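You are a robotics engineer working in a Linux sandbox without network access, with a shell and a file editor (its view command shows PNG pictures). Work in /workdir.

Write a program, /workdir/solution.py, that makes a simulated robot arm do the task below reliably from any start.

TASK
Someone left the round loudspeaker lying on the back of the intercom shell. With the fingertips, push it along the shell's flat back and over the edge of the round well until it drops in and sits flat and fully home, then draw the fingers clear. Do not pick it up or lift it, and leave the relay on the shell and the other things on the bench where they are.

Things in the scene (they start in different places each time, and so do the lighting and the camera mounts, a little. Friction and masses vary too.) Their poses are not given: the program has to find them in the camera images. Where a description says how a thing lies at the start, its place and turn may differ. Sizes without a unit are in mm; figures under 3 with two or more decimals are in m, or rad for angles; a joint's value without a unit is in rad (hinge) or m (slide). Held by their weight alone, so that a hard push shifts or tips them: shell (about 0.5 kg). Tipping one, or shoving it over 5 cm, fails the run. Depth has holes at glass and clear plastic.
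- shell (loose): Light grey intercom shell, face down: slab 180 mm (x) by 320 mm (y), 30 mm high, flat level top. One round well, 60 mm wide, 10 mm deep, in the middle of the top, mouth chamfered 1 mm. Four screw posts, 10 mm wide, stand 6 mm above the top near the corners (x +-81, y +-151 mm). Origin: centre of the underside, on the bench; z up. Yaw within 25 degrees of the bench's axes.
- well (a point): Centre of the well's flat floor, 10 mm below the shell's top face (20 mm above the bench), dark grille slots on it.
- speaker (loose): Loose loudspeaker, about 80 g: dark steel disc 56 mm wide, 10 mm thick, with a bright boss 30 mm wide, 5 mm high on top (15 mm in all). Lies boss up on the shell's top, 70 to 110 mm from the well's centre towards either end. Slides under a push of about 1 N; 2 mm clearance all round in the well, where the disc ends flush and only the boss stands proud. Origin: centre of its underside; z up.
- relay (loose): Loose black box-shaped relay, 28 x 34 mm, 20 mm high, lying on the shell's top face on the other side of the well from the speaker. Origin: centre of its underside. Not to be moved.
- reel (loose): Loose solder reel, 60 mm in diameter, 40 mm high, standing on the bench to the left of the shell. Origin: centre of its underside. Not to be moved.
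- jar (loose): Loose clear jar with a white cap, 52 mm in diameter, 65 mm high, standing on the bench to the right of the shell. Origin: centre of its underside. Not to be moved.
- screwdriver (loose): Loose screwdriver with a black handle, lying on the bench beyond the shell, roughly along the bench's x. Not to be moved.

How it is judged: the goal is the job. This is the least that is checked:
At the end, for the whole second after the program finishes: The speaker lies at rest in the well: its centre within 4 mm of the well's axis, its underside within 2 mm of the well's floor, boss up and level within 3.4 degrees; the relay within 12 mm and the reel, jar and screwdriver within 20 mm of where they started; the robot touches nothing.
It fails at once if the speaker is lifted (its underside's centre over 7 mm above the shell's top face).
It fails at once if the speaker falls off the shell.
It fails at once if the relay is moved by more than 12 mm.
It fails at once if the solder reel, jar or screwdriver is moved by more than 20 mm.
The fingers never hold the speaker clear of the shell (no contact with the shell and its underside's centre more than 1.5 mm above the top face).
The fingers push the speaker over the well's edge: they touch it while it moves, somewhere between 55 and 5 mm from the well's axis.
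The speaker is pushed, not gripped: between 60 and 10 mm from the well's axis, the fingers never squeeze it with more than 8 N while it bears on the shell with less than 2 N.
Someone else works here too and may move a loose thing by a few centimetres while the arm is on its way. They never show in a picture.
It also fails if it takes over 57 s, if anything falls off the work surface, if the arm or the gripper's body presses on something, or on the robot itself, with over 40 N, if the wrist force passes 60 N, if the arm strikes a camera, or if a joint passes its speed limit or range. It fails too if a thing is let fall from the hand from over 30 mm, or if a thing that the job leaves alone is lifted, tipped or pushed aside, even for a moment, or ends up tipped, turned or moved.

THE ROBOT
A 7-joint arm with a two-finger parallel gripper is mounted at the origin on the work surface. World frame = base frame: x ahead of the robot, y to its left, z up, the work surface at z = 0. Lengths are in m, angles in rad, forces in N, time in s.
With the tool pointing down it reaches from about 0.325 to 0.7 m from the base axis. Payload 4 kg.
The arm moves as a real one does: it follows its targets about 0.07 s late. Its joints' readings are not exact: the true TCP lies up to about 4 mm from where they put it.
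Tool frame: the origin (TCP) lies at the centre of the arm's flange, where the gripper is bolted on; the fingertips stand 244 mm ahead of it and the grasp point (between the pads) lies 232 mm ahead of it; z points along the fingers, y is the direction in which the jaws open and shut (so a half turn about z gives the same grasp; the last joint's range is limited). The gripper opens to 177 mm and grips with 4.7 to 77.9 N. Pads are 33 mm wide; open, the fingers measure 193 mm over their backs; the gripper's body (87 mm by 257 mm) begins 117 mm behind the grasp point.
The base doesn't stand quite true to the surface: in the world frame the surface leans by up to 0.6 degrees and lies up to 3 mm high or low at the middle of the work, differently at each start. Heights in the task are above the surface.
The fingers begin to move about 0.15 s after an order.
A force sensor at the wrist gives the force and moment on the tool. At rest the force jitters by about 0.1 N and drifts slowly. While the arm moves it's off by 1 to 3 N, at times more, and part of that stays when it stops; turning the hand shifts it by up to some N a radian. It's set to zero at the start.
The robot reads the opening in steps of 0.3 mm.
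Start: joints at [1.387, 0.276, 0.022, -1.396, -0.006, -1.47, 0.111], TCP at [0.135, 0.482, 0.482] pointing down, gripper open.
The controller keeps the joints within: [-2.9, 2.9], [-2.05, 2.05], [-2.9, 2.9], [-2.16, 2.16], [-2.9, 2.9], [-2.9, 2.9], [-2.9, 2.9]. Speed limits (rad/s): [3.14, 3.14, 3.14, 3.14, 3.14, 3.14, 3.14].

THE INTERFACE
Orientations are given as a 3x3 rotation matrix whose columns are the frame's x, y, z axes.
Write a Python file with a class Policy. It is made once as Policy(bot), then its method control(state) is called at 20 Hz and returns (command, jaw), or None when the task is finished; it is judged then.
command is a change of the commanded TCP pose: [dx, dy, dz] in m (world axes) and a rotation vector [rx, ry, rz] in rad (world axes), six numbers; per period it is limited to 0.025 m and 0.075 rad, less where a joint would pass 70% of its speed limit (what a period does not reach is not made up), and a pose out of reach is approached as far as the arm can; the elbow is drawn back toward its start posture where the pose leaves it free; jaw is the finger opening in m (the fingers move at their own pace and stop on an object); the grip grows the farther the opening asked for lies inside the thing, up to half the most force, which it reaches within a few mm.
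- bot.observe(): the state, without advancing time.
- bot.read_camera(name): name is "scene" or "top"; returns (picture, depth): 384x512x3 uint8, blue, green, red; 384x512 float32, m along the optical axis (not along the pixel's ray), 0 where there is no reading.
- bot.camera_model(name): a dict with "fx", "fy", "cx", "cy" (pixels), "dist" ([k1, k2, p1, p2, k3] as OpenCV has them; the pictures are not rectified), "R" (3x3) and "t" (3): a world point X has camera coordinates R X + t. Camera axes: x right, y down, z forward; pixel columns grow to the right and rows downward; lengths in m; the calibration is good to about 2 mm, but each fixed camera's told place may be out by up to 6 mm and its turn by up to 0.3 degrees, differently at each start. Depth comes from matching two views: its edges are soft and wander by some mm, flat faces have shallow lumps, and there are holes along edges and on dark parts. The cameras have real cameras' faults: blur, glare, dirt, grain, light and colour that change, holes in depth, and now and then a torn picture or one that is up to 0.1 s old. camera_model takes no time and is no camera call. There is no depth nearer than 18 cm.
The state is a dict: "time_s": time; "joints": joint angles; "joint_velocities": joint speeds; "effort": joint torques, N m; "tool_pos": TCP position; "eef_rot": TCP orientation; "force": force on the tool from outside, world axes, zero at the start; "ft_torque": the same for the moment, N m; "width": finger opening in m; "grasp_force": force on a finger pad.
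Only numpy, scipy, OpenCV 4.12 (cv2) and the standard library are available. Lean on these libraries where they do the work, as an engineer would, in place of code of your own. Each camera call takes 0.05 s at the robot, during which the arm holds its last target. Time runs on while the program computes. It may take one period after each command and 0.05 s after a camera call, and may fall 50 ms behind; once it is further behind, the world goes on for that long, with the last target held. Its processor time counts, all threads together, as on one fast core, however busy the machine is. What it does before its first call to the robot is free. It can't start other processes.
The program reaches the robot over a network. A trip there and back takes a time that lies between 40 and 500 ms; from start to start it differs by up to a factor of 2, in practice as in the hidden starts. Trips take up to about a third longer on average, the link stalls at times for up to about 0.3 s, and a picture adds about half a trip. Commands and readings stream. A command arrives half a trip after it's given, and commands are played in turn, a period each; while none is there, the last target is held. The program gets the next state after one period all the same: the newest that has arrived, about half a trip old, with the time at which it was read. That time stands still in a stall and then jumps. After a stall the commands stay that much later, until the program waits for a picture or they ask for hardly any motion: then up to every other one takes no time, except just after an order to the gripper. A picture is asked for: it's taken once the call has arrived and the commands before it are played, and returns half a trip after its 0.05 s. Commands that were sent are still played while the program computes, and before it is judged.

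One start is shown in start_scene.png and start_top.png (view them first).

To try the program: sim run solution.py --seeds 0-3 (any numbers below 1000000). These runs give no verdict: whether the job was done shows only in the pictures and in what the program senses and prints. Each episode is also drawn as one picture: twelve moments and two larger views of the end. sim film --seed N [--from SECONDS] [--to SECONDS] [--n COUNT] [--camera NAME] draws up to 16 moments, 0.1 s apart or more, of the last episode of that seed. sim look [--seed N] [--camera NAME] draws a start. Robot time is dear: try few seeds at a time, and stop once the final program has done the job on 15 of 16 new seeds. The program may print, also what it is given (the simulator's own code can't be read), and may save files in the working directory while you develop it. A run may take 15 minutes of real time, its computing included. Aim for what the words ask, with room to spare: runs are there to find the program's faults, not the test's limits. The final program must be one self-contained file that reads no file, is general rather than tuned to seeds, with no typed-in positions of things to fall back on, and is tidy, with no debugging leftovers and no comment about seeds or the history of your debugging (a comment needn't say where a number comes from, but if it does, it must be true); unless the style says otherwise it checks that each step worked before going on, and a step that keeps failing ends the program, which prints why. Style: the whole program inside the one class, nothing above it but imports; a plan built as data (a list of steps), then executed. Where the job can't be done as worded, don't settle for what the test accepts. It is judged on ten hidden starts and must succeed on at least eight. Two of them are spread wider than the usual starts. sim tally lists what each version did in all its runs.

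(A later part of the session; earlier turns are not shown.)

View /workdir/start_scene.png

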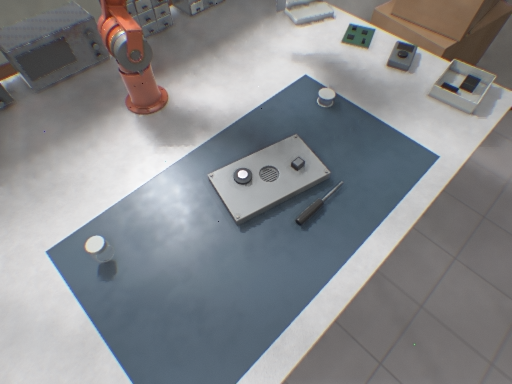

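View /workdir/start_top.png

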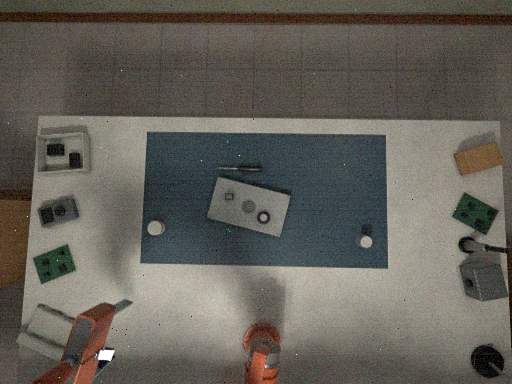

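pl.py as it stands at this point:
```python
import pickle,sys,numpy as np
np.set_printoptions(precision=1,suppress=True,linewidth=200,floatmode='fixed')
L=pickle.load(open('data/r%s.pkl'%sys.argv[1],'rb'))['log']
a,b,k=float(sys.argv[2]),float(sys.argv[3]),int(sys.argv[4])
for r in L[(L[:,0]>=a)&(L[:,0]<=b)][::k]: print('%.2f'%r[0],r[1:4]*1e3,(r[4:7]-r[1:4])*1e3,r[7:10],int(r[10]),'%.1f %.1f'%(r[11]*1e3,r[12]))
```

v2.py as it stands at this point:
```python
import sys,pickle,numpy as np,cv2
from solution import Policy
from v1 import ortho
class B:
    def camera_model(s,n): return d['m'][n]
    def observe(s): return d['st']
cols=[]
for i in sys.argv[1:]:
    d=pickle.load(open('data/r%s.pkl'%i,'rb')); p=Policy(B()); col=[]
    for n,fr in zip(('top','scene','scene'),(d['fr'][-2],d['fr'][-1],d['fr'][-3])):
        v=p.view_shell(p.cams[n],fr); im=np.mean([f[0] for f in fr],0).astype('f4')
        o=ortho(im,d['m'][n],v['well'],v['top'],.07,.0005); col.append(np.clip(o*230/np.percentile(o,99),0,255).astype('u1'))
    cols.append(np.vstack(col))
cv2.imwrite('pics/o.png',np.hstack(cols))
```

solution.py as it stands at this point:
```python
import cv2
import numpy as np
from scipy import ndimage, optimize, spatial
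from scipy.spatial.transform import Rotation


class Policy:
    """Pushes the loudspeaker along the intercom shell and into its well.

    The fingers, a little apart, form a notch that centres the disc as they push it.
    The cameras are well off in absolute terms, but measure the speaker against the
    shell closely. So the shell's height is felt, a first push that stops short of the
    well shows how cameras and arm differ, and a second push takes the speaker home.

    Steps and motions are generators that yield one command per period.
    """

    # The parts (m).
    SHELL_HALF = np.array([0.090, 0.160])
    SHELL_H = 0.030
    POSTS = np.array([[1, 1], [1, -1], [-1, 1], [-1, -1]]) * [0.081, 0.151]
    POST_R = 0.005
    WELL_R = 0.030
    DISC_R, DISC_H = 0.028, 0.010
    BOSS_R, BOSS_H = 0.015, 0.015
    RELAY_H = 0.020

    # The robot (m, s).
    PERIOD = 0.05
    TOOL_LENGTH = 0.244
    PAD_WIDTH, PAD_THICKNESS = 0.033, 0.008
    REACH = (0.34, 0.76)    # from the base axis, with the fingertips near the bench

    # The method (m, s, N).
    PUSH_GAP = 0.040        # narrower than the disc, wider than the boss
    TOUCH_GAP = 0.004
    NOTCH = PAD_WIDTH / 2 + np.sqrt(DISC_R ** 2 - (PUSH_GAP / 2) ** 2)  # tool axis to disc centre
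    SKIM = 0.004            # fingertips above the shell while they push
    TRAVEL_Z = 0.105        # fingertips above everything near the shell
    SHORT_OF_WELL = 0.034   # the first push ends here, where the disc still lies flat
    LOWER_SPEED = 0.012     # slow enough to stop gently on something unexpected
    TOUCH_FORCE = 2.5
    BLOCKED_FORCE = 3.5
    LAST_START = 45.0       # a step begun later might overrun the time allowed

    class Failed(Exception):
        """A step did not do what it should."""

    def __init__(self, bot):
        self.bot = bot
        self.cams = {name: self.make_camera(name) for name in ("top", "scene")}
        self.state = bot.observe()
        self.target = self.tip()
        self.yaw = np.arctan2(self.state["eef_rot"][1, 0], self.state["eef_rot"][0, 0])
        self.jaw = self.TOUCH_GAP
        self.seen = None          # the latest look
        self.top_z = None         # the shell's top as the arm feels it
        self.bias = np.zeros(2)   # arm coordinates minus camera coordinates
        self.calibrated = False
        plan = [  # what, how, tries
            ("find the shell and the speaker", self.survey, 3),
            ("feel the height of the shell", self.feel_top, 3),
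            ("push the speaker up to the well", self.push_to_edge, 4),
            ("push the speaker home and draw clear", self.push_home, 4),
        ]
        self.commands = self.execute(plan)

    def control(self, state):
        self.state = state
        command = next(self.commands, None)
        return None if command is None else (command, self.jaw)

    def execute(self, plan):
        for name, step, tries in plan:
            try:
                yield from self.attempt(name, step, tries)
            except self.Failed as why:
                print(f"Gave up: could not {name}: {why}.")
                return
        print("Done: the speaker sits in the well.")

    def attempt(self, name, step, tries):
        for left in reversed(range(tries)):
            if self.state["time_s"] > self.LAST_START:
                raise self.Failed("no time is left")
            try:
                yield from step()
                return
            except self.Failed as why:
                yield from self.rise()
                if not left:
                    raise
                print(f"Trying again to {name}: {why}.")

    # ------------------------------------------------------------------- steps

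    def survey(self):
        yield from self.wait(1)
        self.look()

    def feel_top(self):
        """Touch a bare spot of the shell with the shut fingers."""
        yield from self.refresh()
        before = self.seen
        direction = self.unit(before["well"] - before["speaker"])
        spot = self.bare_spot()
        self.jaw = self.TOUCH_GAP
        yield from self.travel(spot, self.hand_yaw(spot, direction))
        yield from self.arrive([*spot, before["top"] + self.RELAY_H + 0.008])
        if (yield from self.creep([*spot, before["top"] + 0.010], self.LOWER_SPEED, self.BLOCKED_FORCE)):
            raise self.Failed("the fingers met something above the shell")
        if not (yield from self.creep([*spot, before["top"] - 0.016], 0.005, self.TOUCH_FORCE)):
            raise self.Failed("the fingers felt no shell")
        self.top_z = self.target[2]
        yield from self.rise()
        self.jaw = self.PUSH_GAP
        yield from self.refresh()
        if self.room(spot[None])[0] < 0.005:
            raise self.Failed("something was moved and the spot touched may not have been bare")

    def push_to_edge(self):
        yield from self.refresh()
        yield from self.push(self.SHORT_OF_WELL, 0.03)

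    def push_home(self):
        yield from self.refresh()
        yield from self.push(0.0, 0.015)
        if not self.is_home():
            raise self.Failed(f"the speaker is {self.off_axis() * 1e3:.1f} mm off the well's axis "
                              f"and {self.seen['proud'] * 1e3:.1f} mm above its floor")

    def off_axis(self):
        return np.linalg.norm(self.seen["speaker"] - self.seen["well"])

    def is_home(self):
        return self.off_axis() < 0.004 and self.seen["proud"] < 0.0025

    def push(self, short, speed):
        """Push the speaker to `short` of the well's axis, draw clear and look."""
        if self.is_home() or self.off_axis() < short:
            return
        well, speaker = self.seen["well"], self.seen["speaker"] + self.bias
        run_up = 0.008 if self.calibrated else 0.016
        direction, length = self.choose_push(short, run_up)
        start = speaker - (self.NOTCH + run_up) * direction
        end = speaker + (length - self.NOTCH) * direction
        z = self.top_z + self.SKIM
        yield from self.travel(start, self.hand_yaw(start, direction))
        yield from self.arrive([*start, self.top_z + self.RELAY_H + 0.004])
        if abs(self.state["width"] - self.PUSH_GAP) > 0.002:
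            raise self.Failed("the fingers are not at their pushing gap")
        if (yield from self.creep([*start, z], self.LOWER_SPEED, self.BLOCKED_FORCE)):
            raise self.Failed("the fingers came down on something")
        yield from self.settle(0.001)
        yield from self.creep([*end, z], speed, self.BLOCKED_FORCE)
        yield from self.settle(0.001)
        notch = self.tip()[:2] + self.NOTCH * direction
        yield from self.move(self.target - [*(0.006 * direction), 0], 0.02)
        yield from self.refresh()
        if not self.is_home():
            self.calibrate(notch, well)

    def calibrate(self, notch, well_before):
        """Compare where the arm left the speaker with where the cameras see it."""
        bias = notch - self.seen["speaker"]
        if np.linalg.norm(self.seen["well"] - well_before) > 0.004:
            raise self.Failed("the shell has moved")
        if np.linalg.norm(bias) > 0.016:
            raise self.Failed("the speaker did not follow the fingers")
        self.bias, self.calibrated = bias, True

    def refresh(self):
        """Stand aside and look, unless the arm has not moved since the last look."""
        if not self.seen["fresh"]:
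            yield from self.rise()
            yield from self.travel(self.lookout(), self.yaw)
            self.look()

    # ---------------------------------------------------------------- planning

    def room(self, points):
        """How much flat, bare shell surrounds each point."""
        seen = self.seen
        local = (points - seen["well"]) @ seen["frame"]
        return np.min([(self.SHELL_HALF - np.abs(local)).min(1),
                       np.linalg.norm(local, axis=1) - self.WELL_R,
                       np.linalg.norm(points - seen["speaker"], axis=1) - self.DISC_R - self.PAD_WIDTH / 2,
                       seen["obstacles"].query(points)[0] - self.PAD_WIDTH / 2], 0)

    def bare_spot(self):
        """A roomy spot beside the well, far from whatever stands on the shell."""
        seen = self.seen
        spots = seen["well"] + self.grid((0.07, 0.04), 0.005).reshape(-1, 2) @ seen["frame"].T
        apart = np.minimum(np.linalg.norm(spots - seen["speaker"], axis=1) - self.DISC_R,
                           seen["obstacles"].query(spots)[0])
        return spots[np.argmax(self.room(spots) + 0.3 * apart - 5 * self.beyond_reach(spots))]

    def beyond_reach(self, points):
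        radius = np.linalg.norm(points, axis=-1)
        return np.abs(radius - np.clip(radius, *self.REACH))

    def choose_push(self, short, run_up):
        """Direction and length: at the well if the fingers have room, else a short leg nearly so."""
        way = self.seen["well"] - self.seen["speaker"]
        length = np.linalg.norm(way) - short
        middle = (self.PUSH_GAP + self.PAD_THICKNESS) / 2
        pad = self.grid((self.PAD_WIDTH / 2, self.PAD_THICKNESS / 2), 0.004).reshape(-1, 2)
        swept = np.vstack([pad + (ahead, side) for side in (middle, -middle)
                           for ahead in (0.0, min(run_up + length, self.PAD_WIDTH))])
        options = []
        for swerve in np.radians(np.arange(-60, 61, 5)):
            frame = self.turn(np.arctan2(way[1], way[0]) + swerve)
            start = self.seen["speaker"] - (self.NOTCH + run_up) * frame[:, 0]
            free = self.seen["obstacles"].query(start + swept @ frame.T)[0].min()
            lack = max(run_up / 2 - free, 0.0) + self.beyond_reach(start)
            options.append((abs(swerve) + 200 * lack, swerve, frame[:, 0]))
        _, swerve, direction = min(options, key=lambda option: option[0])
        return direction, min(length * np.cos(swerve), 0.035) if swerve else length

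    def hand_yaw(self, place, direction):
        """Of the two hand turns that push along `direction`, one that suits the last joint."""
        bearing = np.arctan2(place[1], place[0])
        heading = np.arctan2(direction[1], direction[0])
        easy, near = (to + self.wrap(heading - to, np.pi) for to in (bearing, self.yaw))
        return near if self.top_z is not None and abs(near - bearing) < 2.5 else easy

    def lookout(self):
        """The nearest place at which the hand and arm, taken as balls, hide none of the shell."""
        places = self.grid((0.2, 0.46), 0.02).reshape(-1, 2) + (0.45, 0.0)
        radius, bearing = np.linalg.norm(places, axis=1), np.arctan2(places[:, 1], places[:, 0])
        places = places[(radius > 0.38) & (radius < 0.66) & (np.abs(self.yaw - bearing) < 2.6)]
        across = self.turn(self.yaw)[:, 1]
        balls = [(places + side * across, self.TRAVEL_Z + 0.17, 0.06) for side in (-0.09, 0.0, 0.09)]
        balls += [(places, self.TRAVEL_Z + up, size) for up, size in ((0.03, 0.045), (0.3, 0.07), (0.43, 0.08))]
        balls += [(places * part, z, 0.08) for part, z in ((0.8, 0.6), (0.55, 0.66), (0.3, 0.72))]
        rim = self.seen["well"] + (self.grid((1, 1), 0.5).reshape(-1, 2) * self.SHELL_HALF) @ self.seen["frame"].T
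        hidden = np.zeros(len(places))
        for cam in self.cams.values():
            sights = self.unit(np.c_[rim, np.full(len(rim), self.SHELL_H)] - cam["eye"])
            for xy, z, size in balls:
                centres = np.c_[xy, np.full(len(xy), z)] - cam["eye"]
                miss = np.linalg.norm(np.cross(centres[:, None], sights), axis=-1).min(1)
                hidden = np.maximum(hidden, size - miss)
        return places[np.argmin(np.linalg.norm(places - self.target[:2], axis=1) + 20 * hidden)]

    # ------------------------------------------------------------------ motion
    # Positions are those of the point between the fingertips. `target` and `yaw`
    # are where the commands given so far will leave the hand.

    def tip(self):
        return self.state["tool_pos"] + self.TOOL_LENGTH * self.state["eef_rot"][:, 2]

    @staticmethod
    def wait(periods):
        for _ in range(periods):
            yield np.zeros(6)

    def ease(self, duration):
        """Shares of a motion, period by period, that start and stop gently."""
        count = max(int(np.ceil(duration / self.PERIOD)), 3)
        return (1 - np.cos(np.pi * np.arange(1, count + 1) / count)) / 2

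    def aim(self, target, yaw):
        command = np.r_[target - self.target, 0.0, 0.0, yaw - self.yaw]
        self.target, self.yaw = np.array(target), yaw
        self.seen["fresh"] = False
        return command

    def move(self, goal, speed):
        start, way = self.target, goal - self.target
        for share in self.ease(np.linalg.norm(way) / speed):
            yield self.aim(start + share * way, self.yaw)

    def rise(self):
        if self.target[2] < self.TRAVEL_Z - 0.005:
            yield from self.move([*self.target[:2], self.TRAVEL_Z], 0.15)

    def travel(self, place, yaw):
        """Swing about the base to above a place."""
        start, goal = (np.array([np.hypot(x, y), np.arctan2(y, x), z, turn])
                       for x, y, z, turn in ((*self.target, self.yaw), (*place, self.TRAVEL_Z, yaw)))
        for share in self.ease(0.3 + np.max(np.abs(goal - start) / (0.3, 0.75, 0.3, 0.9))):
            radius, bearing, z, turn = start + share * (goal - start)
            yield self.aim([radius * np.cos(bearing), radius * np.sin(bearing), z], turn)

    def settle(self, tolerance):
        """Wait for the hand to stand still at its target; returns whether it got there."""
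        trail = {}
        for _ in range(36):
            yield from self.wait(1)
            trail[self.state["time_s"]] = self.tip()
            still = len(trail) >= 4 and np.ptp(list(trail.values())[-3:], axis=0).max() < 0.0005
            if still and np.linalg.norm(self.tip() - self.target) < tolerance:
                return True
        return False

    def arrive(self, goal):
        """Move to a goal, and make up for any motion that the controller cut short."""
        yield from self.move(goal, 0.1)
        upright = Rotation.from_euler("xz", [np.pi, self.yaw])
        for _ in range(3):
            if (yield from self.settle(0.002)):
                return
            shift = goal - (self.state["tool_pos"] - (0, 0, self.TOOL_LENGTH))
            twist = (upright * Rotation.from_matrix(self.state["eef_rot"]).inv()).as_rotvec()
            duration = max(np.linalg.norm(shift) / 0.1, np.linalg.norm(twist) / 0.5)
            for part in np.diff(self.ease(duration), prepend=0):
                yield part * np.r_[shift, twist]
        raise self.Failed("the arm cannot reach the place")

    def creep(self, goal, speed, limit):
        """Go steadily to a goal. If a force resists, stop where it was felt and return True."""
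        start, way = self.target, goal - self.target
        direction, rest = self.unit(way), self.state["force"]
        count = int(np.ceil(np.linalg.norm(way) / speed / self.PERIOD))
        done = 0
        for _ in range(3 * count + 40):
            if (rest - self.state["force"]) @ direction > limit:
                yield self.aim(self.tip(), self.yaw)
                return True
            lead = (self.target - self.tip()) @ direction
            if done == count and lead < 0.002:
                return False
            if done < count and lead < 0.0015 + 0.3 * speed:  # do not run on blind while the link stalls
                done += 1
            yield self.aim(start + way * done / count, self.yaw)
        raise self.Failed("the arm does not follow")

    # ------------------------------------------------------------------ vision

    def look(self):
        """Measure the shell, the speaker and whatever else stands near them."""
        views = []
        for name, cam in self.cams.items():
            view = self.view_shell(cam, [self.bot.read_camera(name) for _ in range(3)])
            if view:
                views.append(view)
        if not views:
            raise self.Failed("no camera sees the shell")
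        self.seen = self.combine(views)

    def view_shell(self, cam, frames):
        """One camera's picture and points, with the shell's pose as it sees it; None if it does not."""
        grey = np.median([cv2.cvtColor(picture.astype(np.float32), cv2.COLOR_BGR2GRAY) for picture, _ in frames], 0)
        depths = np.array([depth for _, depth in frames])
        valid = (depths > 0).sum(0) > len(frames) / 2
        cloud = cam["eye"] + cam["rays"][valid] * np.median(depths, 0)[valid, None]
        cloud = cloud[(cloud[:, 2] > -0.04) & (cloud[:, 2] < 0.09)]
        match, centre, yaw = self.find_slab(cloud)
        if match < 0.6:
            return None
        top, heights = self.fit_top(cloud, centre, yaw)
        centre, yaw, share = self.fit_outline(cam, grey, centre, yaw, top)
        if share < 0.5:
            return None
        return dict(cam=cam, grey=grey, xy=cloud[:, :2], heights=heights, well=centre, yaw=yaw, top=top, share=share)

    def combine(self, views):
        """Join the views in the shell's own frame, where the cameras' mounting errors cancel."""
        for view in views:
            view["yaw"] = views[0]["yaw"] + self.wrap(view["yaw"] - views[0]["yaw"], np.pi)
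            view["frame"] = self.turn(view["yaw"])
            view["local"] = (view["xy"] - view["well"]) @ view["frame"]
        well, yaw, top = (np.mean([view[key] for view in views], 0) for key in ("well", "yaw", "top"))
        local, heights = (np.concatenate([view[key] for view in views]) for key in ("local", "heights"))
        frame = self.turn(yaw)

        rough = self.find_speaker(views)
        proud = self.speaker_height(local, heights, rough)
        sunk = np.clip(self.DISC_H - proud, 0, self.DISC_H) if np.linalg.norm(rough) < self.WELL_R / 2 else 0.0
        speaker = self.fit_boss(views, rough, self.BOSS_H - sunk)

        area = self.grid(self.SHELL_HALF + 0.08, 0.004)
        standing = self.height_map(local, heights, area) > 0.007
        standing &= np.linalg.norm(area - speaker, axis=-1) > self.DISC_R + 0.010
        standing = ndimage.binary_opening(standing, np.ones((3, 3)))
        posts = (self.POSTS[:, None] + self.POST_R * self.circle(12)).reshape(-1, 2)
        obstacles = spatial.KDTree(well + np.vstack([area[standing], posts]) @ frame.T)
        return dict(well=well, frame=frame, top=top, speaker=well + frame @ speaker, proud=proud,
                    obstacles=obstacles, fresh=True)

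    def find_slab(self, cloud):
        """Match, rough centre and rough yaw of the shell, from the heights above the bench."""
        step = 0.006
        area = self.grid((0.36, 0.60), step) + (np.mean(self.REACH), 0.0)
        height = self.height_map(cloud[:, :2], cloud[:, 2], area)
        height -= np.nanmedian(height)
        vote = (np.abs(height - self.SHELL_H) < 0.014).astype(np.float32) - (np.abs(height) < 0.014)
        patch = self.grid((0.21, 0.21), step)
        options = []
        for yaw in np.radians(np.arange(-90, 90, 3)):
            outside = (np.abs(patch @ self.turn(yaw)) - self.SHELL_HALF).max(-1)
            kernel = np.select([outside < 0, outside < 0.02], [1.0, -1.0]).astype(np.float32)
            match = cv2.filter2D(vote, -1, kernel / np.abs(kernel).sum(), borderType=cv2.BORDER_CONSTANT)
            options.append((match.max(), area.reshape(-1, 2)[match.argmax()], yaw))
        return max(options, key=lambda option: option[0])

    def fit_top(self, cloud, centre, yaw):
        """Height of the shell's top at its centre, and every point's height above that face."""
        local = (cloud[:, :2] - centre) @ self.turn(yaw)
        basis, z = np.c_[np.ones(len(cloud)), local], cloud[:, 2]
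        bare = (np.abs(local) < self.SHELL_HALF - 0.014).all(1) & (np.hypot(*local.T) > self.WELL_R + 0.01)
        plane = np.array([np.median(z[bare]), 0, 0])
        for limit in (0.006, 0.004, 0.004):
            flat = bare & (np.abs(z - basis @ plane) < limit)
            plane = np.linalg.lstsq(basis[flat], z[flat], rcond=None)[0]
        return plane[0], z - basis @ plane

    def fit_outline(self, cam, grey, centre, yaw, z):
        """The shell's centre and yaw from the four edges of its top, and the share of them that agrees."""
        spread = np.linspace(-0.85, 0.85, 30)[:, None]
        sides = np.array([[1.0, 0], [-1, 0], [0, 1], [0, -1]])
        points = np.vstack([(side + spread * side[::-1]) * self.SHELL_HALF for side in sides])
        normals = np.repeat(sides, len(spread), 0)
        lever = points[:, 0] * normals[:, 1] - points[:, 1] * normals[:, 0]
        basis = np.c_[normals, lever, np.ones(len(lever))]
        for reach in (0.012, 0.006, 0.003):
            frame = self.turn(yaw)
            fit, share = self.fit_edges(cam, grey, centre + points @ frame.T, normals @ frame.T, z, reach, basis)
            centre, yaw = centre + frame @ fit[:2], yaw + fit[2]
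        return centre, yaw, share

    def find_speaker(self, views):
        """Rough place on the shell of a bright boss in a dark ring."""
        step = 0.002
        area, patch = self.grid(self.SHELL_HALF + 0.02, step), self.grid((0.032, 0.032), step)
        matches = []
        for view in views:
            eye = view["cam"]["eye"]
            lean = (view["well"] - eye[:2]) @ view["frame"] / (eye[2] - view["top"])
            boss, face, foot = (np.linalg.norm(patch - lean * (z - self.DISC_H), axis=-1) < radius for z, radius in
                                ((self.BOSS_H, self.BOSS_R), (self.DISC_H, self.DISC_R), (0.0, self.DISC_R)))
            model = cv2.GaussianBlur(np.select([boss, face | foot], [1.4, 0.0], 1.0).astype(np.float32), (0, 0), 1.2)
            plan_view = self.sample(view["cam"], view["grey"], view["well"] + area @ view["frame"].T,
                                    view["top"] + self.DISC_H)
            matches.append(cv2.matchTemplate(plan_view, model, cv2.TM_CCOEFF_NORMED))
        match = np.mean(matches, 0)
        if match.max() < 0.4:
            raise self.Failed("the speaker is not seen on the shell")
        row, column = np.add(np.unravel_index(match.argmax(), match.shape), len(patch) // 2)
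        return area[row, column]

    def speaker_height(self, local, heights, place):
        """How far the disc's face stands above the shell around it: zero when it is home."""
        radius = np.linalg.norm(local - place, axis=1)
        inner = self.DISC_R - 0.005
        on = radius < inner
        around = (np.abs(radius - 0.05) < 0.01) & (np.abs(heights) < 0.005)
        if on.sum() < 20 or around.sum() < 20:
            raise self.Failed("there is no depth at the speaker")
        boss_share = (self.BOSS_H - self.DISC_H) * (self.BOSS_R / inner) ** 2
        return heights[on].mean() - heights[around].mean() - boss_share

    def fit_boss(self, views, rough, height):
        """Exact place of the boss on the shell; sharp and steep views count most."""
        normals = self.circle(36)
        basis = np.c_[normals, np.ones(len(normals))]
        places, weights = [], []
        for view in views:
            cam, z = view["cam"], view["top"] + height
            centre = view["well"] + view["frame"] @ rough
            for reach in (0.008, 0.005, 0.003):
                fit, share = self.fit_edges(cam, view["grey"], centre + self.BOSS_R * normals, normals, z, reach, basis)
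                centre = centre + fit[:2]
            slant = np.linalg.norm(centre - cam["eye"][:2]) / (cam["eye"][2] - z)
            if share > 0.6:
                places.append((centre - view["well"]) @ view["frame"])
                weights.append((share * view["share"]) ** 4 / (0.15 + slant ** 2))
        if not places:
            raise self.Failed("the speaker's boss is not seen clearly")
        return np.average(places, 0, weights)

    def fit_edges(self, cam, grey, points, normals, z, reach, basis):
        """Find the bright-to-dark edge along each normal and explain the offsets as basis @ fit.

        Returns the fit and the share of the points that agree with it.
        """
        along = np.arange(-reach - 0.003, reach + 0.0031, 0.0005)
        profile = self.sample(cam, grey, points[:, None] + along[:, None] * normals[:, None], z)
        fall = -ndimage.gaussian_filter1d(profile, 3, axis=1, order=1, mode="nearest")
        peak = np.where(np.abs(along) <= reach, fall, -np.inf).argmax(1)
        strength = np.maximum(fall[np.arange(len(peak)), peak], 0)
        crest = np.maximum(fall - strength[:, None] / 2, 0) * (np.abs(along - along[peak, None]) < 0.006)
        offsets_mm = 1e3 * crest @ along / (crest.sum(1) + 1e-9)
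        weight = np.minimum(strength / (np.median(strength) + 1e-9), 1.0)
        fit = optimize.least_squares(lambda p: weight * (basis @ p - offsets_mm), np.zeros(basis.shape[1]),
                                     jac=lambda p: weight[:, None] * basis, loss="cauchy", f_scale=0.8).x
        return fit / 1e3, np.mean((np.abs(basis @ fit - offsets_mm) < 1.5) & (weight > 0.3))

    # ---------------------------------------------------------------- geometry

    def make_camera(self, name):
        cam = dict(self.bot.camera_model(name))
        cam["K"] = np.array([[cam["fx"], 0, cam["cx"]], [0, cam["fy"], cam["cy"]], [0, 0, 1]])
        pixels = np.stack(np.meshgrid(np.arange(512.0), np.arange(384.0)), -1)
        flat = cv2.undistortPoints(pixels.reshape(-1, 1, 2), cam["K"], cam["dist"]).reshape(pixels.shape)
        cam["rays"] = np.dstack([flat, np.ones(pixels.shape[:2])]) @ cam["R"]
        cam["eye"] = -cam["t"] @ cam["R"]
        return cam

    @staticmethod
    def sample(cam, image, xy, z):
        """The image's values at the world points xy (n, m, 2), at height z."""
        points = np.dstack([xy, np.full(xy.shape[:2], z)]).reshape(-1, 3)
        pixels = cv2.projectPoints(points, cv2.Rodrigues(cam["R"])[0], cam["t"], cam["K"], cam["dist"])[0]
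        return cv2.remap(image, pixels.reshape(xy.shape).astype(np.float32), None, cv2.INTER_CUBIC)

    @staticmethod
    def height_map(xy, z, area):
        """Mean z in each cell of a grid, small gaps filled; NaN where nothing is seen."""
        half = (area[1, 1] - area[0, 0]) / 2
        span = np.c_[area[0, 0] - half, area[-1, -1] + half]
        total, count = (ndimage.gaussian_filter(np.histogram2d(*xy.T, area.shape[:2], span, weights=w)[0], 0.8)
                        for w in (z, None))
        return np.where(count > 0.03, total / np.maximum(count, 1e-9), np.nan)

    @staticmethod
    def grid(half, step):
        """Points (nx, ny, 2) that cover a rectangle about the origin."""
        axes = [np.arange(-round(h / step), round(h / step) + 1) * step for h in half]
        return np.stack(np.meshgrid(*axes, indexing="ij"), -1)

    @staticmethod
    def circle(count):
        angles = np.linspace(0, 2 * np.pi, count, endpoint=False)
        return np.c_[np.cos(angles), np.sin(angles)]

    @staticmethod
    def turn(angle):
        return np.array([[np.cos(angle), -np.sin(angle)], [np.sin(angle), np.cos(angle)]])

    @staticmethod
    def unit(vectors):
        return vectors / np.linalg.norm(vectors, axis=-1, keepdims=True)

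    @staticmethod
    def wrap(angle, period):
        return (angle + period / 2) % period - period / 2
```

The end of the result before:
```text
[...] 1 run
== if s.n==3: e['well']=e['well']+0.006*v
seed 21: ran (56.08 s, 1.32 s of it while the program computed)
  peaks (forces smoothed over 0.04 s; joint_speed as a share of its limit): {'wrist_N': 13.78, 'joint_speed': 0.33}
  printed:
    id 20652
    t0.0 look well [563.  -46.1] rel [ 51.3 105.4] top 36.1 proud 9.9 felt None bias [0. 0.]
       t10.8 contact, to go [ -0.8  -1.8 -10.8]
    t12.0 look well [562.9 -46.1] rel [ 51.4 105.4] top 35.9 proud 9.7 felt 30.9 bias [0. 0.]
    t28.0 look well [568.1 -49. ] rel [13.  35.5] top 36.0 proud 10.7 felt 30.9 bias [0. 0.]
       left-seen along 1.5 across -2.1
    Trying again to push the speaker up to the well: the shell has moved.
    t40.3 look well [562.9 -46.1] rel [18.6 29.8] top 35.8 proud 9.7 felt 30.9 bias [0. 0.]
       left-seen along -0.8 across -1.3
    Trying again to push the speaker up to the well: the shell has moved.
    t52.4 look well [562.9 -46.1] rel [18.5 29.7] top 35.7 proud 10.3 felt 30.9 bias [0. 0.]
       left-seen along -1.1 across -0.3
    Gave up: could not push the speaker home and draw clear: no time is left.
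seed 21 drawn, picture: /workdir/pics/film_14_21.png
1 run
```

```bash
cd /workdir; python3 pl.py 20652 14 27 5; echo; python3 pl.py 51897 31 44 5; echo; python3 pl.py 11054 4 16 6
```

```text
14.39 [370.8 101.8 106.1] [ 3.7 -1.3 -1.1] [ 0.1 -0.0 -0.0] 0 39.9 0.0
14.62 [370.9 101.3 106.0] [50.8  4.0 -1.0] [-1.7 -0.7  0.4] 0 39.9 0.0
14.88 [407.6 105.3 106.2] [95.3  4.3 -1.2] [-1.3  1.4  0.4] 0 39.9 0.0
15.12 [480.4 109.6 106.1] [104.2  -0.5  -1.1] [-0.3  0.4  0.3] 0 39.9 0.0
15.39 [572.0 110.3 105.8] [60.6 -3.9 -0.8] [ 0.3 -0.7  0.1] 0 39.9 0.0
15.64 [629.4 104.8 105.4] [ 7.8  1.4 -9.0] [ 1.4 -0.0  0.3] 0 39.9 0.0
15.89 [638.8 105.4 103.3] [ -1.6   0.8 -39.7] [0.5 0.0 1.5] 0 39.9 0.0
16.14 [637.8 107.9  71.5] [ -0.6  -1.8 -16.5] [ 0.1 -0.0 -0.8] 0 39.9 0.0
16.39 [637.9 107.9  55.9] [-0.7 -1.8 -1.0] [ 0.1 -0.3 -0.1] 0 39.9 0.0
16.62 [638.0 108.1  55.9] [-0.8 -2.0 -1.0] [-0.1 -0.2  0.1] 0 39.9 0.0
16.89 [638.0 107.8  55.8] [-0.8 -1.7 -0.8] [ 0.1 -0.1  0.1] 0 39.9 0.0
17.13 [637.9 107.7  55.7] [-0.7 -1.6 -3.1] [ 0.0 -0.1  0.1] 1 39.9 0.0
17.39 [638.1 107.7  54.9] [-0.9 -1.6 -5.3] [-0.0 -0.4  0.0] 1 39.9 0.0
17.63 [638.1 108.3  52.2] [-0.9 -2.2 -4.9] [ 0.1 -0.0  0.1] 1 39.9 0.0
17.89 [638.0 108.3  49.2] [-0.8 -2.2 -4.9] [ 0.1 -0.1  0.1] 1 39.9 0.0
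18.14 [638.0 108.1  46.2] [-0.8 -2.0 -4.8] [ 0.0 -0.3  0.1] 1 39.9 0.0
18.39 [638.0 108.1  43.2] [-0.8 -2.0 -4.8] [-0.1 -0.2  0.1] 1 39.9 0.0
18.62 [637.9 108.3  40.4] [-0.7 -2.1 -4.9] [-0.2 -0.0  0.3] 1 39.9 0.0
18.88 [638.0 108.3  37.4] [-0.8 -2.1 -2.5] [ 0.0 -0.2  0.0] 1 39.9 0.0
19.12 [637.9 108.4  35.9] [-0.7 -2.2 -1.0] [ 0.1 -0.2  0.1] 0 39.9 0.0
19.39 [637.9 108.3  35.9] [-0.7 -2.2 -1.0] [ 0.1 -0.2  0.1] 0 39.9 0.0
19.64 [638.0 108.2  35.9] [-0.8 -2.1 -1.0] [ 0.1 -0.5  0.1] 0 39.9 0.0
19.89 [638.0 108.0  35.9] [-0.8 -1.9 -1.0] [ 0.2 -0.2  0.0] 0 39.9 0.0
20.14 [638.0 108.0  35.9] [-0.8 -1.8 -1.0] [ 0.2 -0.3  0.2] 0 39.9 0.0
20.39 [638.0 107.9  35.9] [-0.8 -1.8 -1.0] [ 0.1 -0.3  0.2] 0 39.9 0.0
20.60 [638.0 108.0  35.9] [-0.8 -1.8 -1.0] [ 0.2 -0.3  0.1] 0 39.9 0.0
20.88 [637.8 107.9  35.8] [-3.2 -7.1 -0.9] [ 0.0 -0.2  0.1] 1 39.9 0.0
21.12 [636.1 106.5  33.4] [ -4.1 -11.0   1.5] [ 0.4  0.2 -0.2] 1 39.9 0.0
21.39 [632.8  97.6  35.1] [-4.0 -8.8 -0.2] [-0.4 -0.1  0.5] 1 39.9 0.0
21.62 [630.7  91.8  35.8] [-5.1 -9.6 -0.9] [-0.2 -0.0  0.1] 1 39.9 0.0
21.89 [627.1  85.7  36.0] [ -4.8 -10.2  -1.1] [0.3 0.3 0.0] 1 39.9 0.1
22.14 [624.1  79.2  36.1] [-4.4 -9.0 -1.1] [-0.1 -0.4  0.2] 1 39.9 0.1
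22.39 [622.1  74.6  36.0] [-5.1 -9.7 -1.1] [ 0.1  0.2 -0.0] 1 39.9 0.1
22.64 [618.4  68.3  36.1] [-3.9 -8.8 -1.2] [-0.1  0.0  0.1] 1 39.9 0.1
22.89 [616.5  62.0  36.0] [-5.3 -9.1 -1.1] [0.1 0.2 0.2] 1 39.9 0.1
23.14 [613.0  56.1  36.1] [-5.0 -9.9 -1.2] [0.4 0.2 0.5] 1 39.9 0.1
23.39 [609.6  49.8  36.1] [ -4.9 -10.3  -1.2] [0.1 0.2 0.3] 1 39.9 0.1
23.64 [606.4  43.2  36.1] [-4.2 -9.0 -1.2] [-0.1  0.3  0.3] 1 39.9 0.2
23.88 [603.9  38.4  36.0] [ -5.0 -10.8  -1.1] [0.2 0.1 0.2] 1 39.9 0.2
24.13 [600.5  32.6  36.0] [ -4.3 -10.4  -1.1] [0.2 0.1 0.5] 1 39.9 0.2
24.39 [598.0  25.6  36.0] [-4.3 -8.7 -1.1] [0.1 0.1 0.2] 1 39.9 0.2
24.63 [594.8  19.4  36.1] [-1.1 -2.5 -1.1] [-0.2  0.1  0.4] 1 39.9 0.2
24.89 [594.4  17.2  36.1] [-0.7 -0.3 -1.1] [ 0.1 -0.0 -0.0] 0 39.9 0.0
25.14 [594.4  17.2  36.0] [-0.7 -0.2 -1.1] [ 0.1 -0.3 -0.0] 0 39.9 0.0
25.39 [594.4  18.2  36.1] [-0.8 -1.3 -1.1] [-0.1 -0.3 -0.0] 0 39.9 0.0
25.63 [594.4  18.5  36.1] [-0.7 -1.6 -1.1] [-0.1 -0.1 -0.0] 0 39.9 0.0
25.89 [594.4  18.5  36.0] [-0.7 -1.6 -1.1] [-0.0 -0.3 -0.1] 0 39.9 0.0
26.14 [594.4  18.5  36.1] [-0.8 -1.6 -1.1] [-0.1 -0.2 -0.0] 0 39.9 0.0
26.38 [594.4  18.6  36.1] [-0.8 -1.6 -1.1] [-0.1 -0.2 -0.1] 0 39.9 0.0
26.64 [594.4  18.6  36.0] [ 0.9  1.6 -1.1] [-0.2 -0.3 -0.0] 0 39.9 0.0
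26.89 [594.4  19.9  36.1] [1.9 2.4 5.5] [-0.4 -0.4 -0.3] 0 39.9 0.0

31.68 [611.2 138.8 105.2] [-1.4 -1.4 -0.2] [0.2 2.0 0.1] 0 39.9 0.0
31.94 [610.9 138.7 105.2] [ -4.0 -28.6  -0.2] [ 0.4  2.1 -0.1] 0 39.9 0.0
32.19 [608.1 120.5 105.1] [ -9.3 -57.2  -0.1] [-0.1  2.5  0.5] 0 39.9 0.0
32.42 [602.3  79.9 105.3] [-16.0 -65.0  -0.3] [ 0.0  1.7 -0.2] 0 39.9 0.0
32.69 [590.1  24.5 105.5] [-15.3 -43.0  -0.5] [-1.0  1.5 -0.6] 0 39.9 0.0
32.92 [579.1  -9.9 105.6] [ -7.7 -17.4  -1.5] [-0.3  1.5 -0.6] 0 39.9 0.0
33.20 [571.1 -29.0 105.6] [  0.3   1.6 -28.3] [-1.2  1.4  0.4] 0 39.9 0.0
33.44 [573.4 -28.3  89.5] [ -2.0   1.0 -38.9] [-0.6  2.1 -1.0] 0 39.9 0.0
33.67 [572.6 -29.0  58.8] [-1.2  1.7 -9.2] [-0.5  1.7 -0.7] 0 39.9 0.0
33.93 [572.6 -28.6  49.8] [-1.2  1.2 -0.7] [-0.6  1.8  0.3] 1 39.9 0.0
34.19 [571.4 -28.4  49.0] [-0.1  1.0 -2.8] [-0.8  1.5  0.1] 1 39.9 0.0
34.44 [571.8 -28.4  47.0] [-0.4  1.1 -3.8] [-0.8  1.8  0.1] 1 39.9 0.0
34.69 [572.9 -28.4  44.6] [-1.5  1.1 -4.3] [-0.9  1.9 -0.1] 1 39.9 0.0
34.92 [573.9 -28.3  42.4] [-2.5  1.0 -5.1] [-0.5  1.6  0.2] 1 39.9 0.0
35.19 [573.2 -28.4  38.9] [-1.8  1.1 -4.5] [-0.8  1.9 -0.2] 1 39.9 0.0
35.43 [572.7 -28.4  35.7] [-1.3  1.1 -4.3] [-0.7  1.7 -0.0] 1 39.9 0.0
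35.70 [572.5 -28.4  32.5] [-1.2  1.0 -2.8] [-0.6  1.8  0.1] 1 39.9 0.0
35.93 [572.4 -28.4  29.9] [-1.0  1.0 -0.2] [-0.7  1.7 -0.1] 0 39.9 0.0
36.19 [571.9 -28.4  29.5] [-0.6  1.1  0.1] [-0.7  1.5  0.1] 0 39.9 0.0
36.44 [571.4 -28.4  29.2] [-0.1  1.1  0.4] [-0.7  1.6  0.1] 0 39.9 0.0
36.70 [571.7 -28.4  29.4] [-0.3  1.1  0.3] [-0.7  1.5  0.1] 0 39.9 0.0
36.95 [572.4 -28.4  29.7] [-1.0  1.0 -0.0] [-0.7  1.5 -0.1] 0 39.9 0.0
37.18 [572.6 -28.4  29.8] [-1.2  1.1 -0.1] [-0.7  1.6  0.1] 0 39.9 0.0
37.41 [572.7 -28.4  29.8] [-1.3  1.0 -0.2] [-0.7  1.6 -0.1] 0 39.9 0.0
37.68 [572.7 -28.4  29.9] [ 0.0 -0.7 -0.2] [-0.7  1.7 -0.0] 1 39.9 0.0
37.92 [573.4 -28.6  29.8] [ 1.6 -3.5 -0.2] [-0.8  1.6  0.0] 1 39.9 0.0
38.19 [575.6 -31.0  29.8] [ 1.6 -4.0 -0.2] [-1.0  1.6 -0.0] 1 39.9 0.0
38.45 [577.7 -35.2  29.8] [ 1.7 -2.8 -0.2] [-0.8  1.6 -0.0] 1 39.9 0.0
38.67 [579.7 -37.7  29.8] [ 2.0 -3.1 -0.2] [-0.7  1.7  0.0] 1 39.9 0.1
38.94 [582.1 -40.9  29.8] [ 1.9 -2.9 -0.2] [-0.6  2.0  0.3] 1 39.9 0.1
39.18 [584.3 -43.7  29.8] [ 2.0 -3.0 -0.2] [-0.6  2.1  0.2] 1 39.9 0.1
39.43 [586.5 -46.6  29.9] [ 2.0 -3.0 -0.2] [-0.7  2.0  0.2] 1 39.9 0.1
39.68 [588.7 -49.5  29.9] [ 2.1 -3.1 -0.2] [-1.1  2.0  0.4] 1 39.9 0.1
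39.93 [590.8 -52.4  29.8] [ 2.2 -3.1 -0.2] [-0.9  1.8  0.3] 1 39.9 0.1
40.18 [592.9 -56.2  29.9] [ 2.3 -2.3 -0.2] [-0.8  1.8  0.1] 1 39.9 0.0
40.44 [595.4 -58.8  29.9] [ 2.1 -2.6 -0.2] [-0.7  1.7  0.0] 1 39.9 0.0
40.68 [597.6 -61.3  29.9] [ 0.3 -0.7 -0.2] [-0.7  1.9  0.3] 0 39.9 0.0
40.94 [599.0 -63.2  29.9] [-1.1  1.2 -0.2] [-0.6  1.8  0.2] 0 39.9 0.0
41.17 [599.0 -63.2  29.8] [-1.1  1.3 -0.2] [-0.6  1.6  0.1] 0 39.9 0.0
41.43 [599.0 -63.2  29.9] [-1.1  1.2 -0.2] [-0.6  1.6  0.1] 0 39.9 0.0
41.69 [599.0 -63.2  29.8] [-1.1  1.2 -0.2] [-0.7  1.5  0.2] 0 39.9 0.0
41.94 [599.0 -63.2  29.9] [-1.1  1.2 -0.2] [-0.6  1.6  0.3] 0 39.9 0.0
42.18 [599.1 -63.2  29.9] [-1.1  1.2 -0.2] [-0.7  1.6  0.1] 0 39.9 0.0
42.42 [599.2 -63.2  30.0] [-1.5  1.5 -0.3] [-0.6  1.5  0.3] 0 39.9 0.0
42.67 [599.2 -63.0  30.0] [-4.8  5.6 -0.3] [-0.6  1.6  0.2] 0 39.9 0.0
42.94 [596.5 -59.5  28.0] [-2.2  2.3 23.7] [-1.0  1.6 -0.1] 0 39.9 0.0
43.19 [592.6 -57.0  35.4] [ 1.7 -0.2 63.6] [-1.0  2.3 -2.1] 0 39.9 0.0
43.44 [594.4 -59.0  85.1] [-10.9   6.6  19.9] [-1.3  0.9  0.5] 0 39.9 0.0
43.66 [594.4 -58.1 105.0] [-67.2  28.4  -0.0] [-0.9  1.7  0.2] 0 39.9 0.0
43.94 [551.0 -39.6 105.6] [-91.2  31.7  -0.6] [-0.6  1.2 -0.3] 0 39.9 0.0

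4.03 [525.1 101.2 110.0] [  0.9  -9.2 -41.1] [ 0.5 -0.0 -0.1] 0 4.1 0.0
4.33 [527.0  92.9  98.9] [ -1.1  -0.8 -44.9] [0.7 0.2 1.2] 0 4.1 0.0
4.64 [525.9  92.8  59.8] [ 0.1 -0.8 -5.9] [ 1.1  0.6 -0.7] 0 4.1 0.0
4.93 [526.1  91.4  54.9] [-0.2  0.6 -1.0] [0.6 0.5 0.0] 0 4.1 0.0
5.24 [526.3  91.6  55.8] [-0.3  0.4 -4.9] [ 0.7  0.4 -0.1] 1 4.1 0.0
5.51 [526.6  91.7  56.2] [-0.6  0.4 -5.8] [0.8 0.3 0.1] 1 4.1 0.0
5.83 [526.4  91.7  53.0] [-0.5  0.3 -5.7] [0.6 0.5 0.0] 1 4.1 0.0
6.13 [526.5  91.7  51.8] [-0.5  0.3 -5.7] [ 0.4  0.4 -0.1] 1 4.1 0.0
6.44 [526.4  91.7  49.8] [-0.5  0.4 -5.4] [ 0.5  0.5 -0.1] 1 4.1 0.0
6.74 [526.5  91.7  48.2] [-0.6  0.3 -5.6] [ 0.8  0.5 -0.1] 1 4.1 0.0
7.04 [526.5  91.7  46.7] [-0.6  0.3 -5.4] [ 0.5  0.5 -0.0] 1 4.1 0.0
7.34 [526.6  91.7  45.0] [-0.6  0.3 -5.5] [ 0.7  0.5 -0.0] 1 4.1 0.0
7.63 [526.6  91.7  43.8] [-0.6  0.3 -5.4] [0.6 0.6 0.2] 1 4.1 0.0
7.93 [526.7  91.8  42.4] [-0.8  0.3 -5.3] [0.6 0.4 0.1] 1 4.1 0.0
8.22 [526.8  91.8  41.4] [-0.8  0.2 -5.5] [0.7 0.4 0.1] 1 4.1 0.0
8.54 [526.5  91.7  39.4] [-0.6  0.3 -3.5] [ 0.8  0.5 -0.1] 1 4.1 0.0
8.84 [526.4  91.7  38.4] [-0.5  0.4 -2.5] [0.8 0.5 0.1] 1 4.1 0.0
9.13 [526.3  91.6  38.0] [-0.3  0.4 -2.1] [0.8 0.3 0.2] 1 4.1 0.0
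9.43 [526.2  91.6  37.6] [-0.2  0.4 -3.2] [0.6 0.4 0.1] 1 4.1 0.0
9.72 [526.2  91.6  37.2] [-0.2  0.5 -3.2] [0.6 0.5 0.1] 1 4.1 0.0
10.04 [526.4  91.7  36.9] [-0.5  0.4 -3.2] [0.8 0.3 0.2] 1 4.1 0.0
10.33 [526.5  91.7  36.4] [-0.5  0.3 -3.2] [0.5 0.5 0.1] 1 4.1 0.0
10.63 [526.5  91.7  36.2] [-0.5  0.4 -3.0] [0.7 0.7 0.1] 1 4.1 0.0
10.93 [526.5  91.7  35.8] [-0.5  0.3 -3.1] [ 0.7  0.6 -0.0] 1 4.1 0.0
11.23 [526.5  91.7  35.4] [-0.5  0.3 -3.2] [0.6 0.5 0.0] 1 4.1 0.0
11.51 [526.5  91.7  35.0] [-0.6  0.3 -3.1] [0.6 0.5 0.1] 1 4.1 0.0
11.82 [526.6  91.7  34.7] [-0.6  0.3 -3.0] [0.7 0.4 0.1] 1 4.1 0.0
12.12 [526.6  91.7  34.5] [-0.6  0.3 -3.1] [0.6 0.6 0.1] 1 4.1 0.0
12.44 [526.6  91.7  34.4] [-0.6  0.3 -3.2] [0.6 0.5 0.1] 1 4.1 0.0
12.74 [526.6  91.7  34.2] [-0.6  0.3 -3.2] [ 0.5  0.6 -0.1] 1 4.1 0.0
13.04 [526.6  91.7  34.0] [-0.7  0.3 -3.1] [0.7 0.5 0.0] 1 4.1 0.0
13.33 [526.6  91.7  33.9] [-0.7  0.3 -3.2] [0.6 0.5 0.1] 1 4.1 0.0
13.63 [526.6  91.7  33.6] [-0.6  0.3 -3.1] [ 0.6  0.5 -0.0] 1 4.1 0.0
13.93 [526.4  91.7  33.0] [-0.5  0.4 -3.1] [0.5 0.5 0.1] 1 4.1 0.0
14.24 [526.5  91.7  32.4] [-0.5  0.3 -3.2] [ 0.7  0.3 -0.0] 1 4.1 0.0
14.54 [526.4  91.7  31.8] [-0.5  0.3 -3.1] [ 0.7  0.3 -0.0] 1 4.1 0.0
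14.82 [526.5  91.7  31.3] [-0.5  0.3 -3.1] [ 0.8  0.4 -0.1] 1 4.1 0.0
15.14 [526.5  91.7  30.7] [-0.5  0.3 -3.2] [ 0.8  0.5 -0.0] 1 4.1 0.0
15.43 [526.4  91.7  30.1] [-0.5  0.4 -3.1] [ 0.5  0.5 -0.2] 1 4.1 0.0
15.73 [526.5  91.7  29.7] [-0.6  0.3 -3.0] [0.6 0.5 1.2] 1 4.1 0.6
```

```bash
cd /workdir; python3 - <<'E'
s=open('solution.py').read()
def rep(a,b,n=1):
    global s
    assert s.count(a)==n,a
    s=s.replace(a,b)
def between(a,b,new):
    global s
    i=s.index(a); j=s.index(b,i); s=s[:i]+new+s[j:]
rep("SKIM = 0.004 ","SKIM = 0.005 ")
rep("def settle(self, tolerance)","def settle(self)")
rep("stand still at its target","stand still near its target")
rep("self.target) < tolerance","self.target) < 0.004")
rep("for _ in range(36)","for _ in range(30)")
rep("self.settle(0.001)","self.settle()",2)
rep("self.settle(0.002)","self.settle()")
between("        direction, rest = self.unit(way)","        raise self.Failed(\"the arm does not follow\")",'''        direction, rest, slack = self.unit(way), self.state["force"], self.target - self.tip()
        count = int(np.ceil(np.linalg.norm(way) / speed / self.PERIOD))
        done = 0
        for _ in range(3 * count + 40):
            if (rest - self.state["force"]) @ direction > limit:
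                yield self.aim(self.tip() + slack, self.yaw)
                return True
            error = self.target - self.tip()
            lead = (error - slack) @ direction
            if done == count and lead < 0.002:
                return False
            if done < count and lead < 0.0015 + 0.3 * speed:  # do not run on blind while the link stalls
                done += 1
            trim = 0.04 * (error - (error @ direction) * direction)  # eases the hand back onto the line
            yield self.aim(start + way * done / count, self.yaw) + np.r_[trim, 0, 0, 0]
''')
rep("if done == count and lead < 0.002:","if done == count and min(lead, error @ direction) < 0.002:")
rep('''        yield from self.push(self.SHORT_OF_WELL, 0.03)
''','''        if self.off_axis() > self.SHORT_OF_WELL + 0.015:
            yield from self.push(self.SHORT_OF_WELL, 0.03)
''')
rep('''        yield from self.push(0.0, 0.015)
''','''        if not self.is_home():
            yield from self.push(-self.PAST_AXIS, 0.015)
''')
rep('''        if self.is_home() or self.off_axis() < short:
            return
        well, speaker = self.seen["well"], self.seen["speaker"] + self.bias
''','''        speaker = self.seen["speaker"] + self.bias
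''')
rep("self.calibrate(notch, well)","self.calibrate(notch)")
rep("notch, well_before)","notch)")
rep('''        if np.linalg.norm(self.seen["well"] - well_before) > 0.004:
            raise self.Failed("the shell has moved")
''','')
rep("    LOWER_SPEED =","    PAST_AXIS = 0.001       # the second ends here, within the disc's clearance in the well\n    LOWER_SPEED =")
open('solution.py','w').write(s)
w=open('wrap.txt').read().replace("calibrate(s,n,w)","calibrate(s,n)").replace("calibrate(n,w)","calibrate(n)")
open('wrap.txt','w').write(w)
E
cat > inj.sh <<'X'
cat solution.py wrap.txt > dev.py; cat >> dev.py <<E
    n=0
    def combine(s,views):
        e=super().combine(views); s.n+=1; u=s.unit(e['well']-e['speaker']); v=np.array([-u[1],u[0]])
        $2
        return e
E
echo "== $2"; sim run dev.py --seeds $1
X
sh inj.sh 20 "if s.n==3: e['well']=e['well']-0.011*u"
sh inj.sh 21 "if s.n==3: e['well']=e['well']+0.006*v"
```

```text
== if s.n==3: e['well']=e['well']-0.011*u
seed 20: ran (38.11 s, 1.08 s of it while the program computed)
  peaks (forces smoothed over 0.04 s; joint_speed as a share of its limit): {'wrist_N': 10.56, 'joint_speed': 0.32}
  printed:
    id 7918
    t0.0 look well [ 646.5 -112.5] rel [22.3 88.1] top 36.8 proud 10.3 felt None bias [0. 0.]
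       t12.7 contact, to go [-0.2  0.  -7. ]
    t13.9 look well [ 646.5 -112.5] rel [22.3 88.1] top 36.9 proud 10.1 felt 27.8 bias [0. 0.]
    t25.9 look well [ 649.4 -101.9] rel [ 4.2 15.8] top 36.8 proud 9.2 felt 27.8 bias [0. 0.]
       left-seen along -5.2 across -0.1
    t34.8 look well [ 646.5 -112.5] rel [-0.7 -2.1] top 36.9 proud -0.1 felt 27.8 bias [1.2 5. ]
    Done: the speaker sits in the well.
seed 20 drawn, picture: /workdir/pics/film_15_20.png
1 run
== if s.n==3: e['well']=e['well']+0.006*v
seed 21: ran (40.26 s, 1.11 s of it while the program computed)
  peaks (forces smoothed over 0.04 s; joint_speed as a share of its limit): {'wrist_N': 14.27, 'joint_speed': 0.3}
  printed:
    id 20652
    t0.0 look well [563.  -46.1] rel [ 51.3 105.4] top 36.1 proud 10.0 felt None bias [0. 0.]
       t10.9 contact, to go [ 0.   0.3 -9. ]
    t12.3 look well [562.9 -46.1] rel [ 51.4 105.4] top 35.8 proud 9.6 felt 29.1 bias [0. 0.]
    t25.9 look well [568.1 -49.1] rel [12.4 32.9] top 35.7 proud 9.6 felt 29.1 bias [0. 0.]
       left-seen along 2.5 across -1.7
    t36.5 look well [562.9 -46.1] rel [ 1.  -0.3] top 35.9 proud -1.5 felt 29.1 bias [-2.6 -1.5]
    Done: the speaker sits in the well.
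seed 21 drawn, picture: /workdir/pics/film_16_21.png
1 run
```

```bash
cd /workdir; sed -i 's/self.top_z = self.target\[2\]/self.top_z = self.tip()[2]/' solution.py; grep -n "self.top_z = " solution.py
sh inj.sh 16 "if s.n==3: e['well']=e['well']-0.010*u"; python3 v2.py 5640 7918 20652
```

View /workdir/pics/o.png

```text
58:        self.top_z = None         # the shell's top as the arm feels it
115:        self.top_z = self.tip()[2]
== if s.n==3: e['well']=e['well']-0.010*u
seed 16: ran (36.85 s, 1.07 s of it while the program computed)
  peaks (forces smoothed over 0.04 s; joint_speed as a share of its limit): {'wrist_N': 10.75, 'joint_speed': 0.28}
  printed:
    id 5640
    t0.0 look well [606.3   3.2] rel [-24.  -63.5] top 30.7 proud 8.7 felt None bias [0. 0.]
       t11.8 contact, to go [ -0.1  -0.  -14.1]
    t13.2 look well [606.3   3.2] rel [-24.1 -63.4] top 30.8 proud 9.2 felt 30.5 bias [0. 0.]
    t23.2 look well [602.3  -6.2] rel [-10.4 -25.2] top 30.7 proud 9.3 felt 30.5 bias [0. 0.]
       left-seen along 5.2 across -0.8
    t33.3 look well [606.1   3.1] rel [0.5 0.6] top 30.6 proud 0.3 felt 30.5 bias [2.6 4.6]
    Done: the speaker sits in the well.
seed 16 drawn, picture: /workdir/pics/film_17_16.png
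1 run
```

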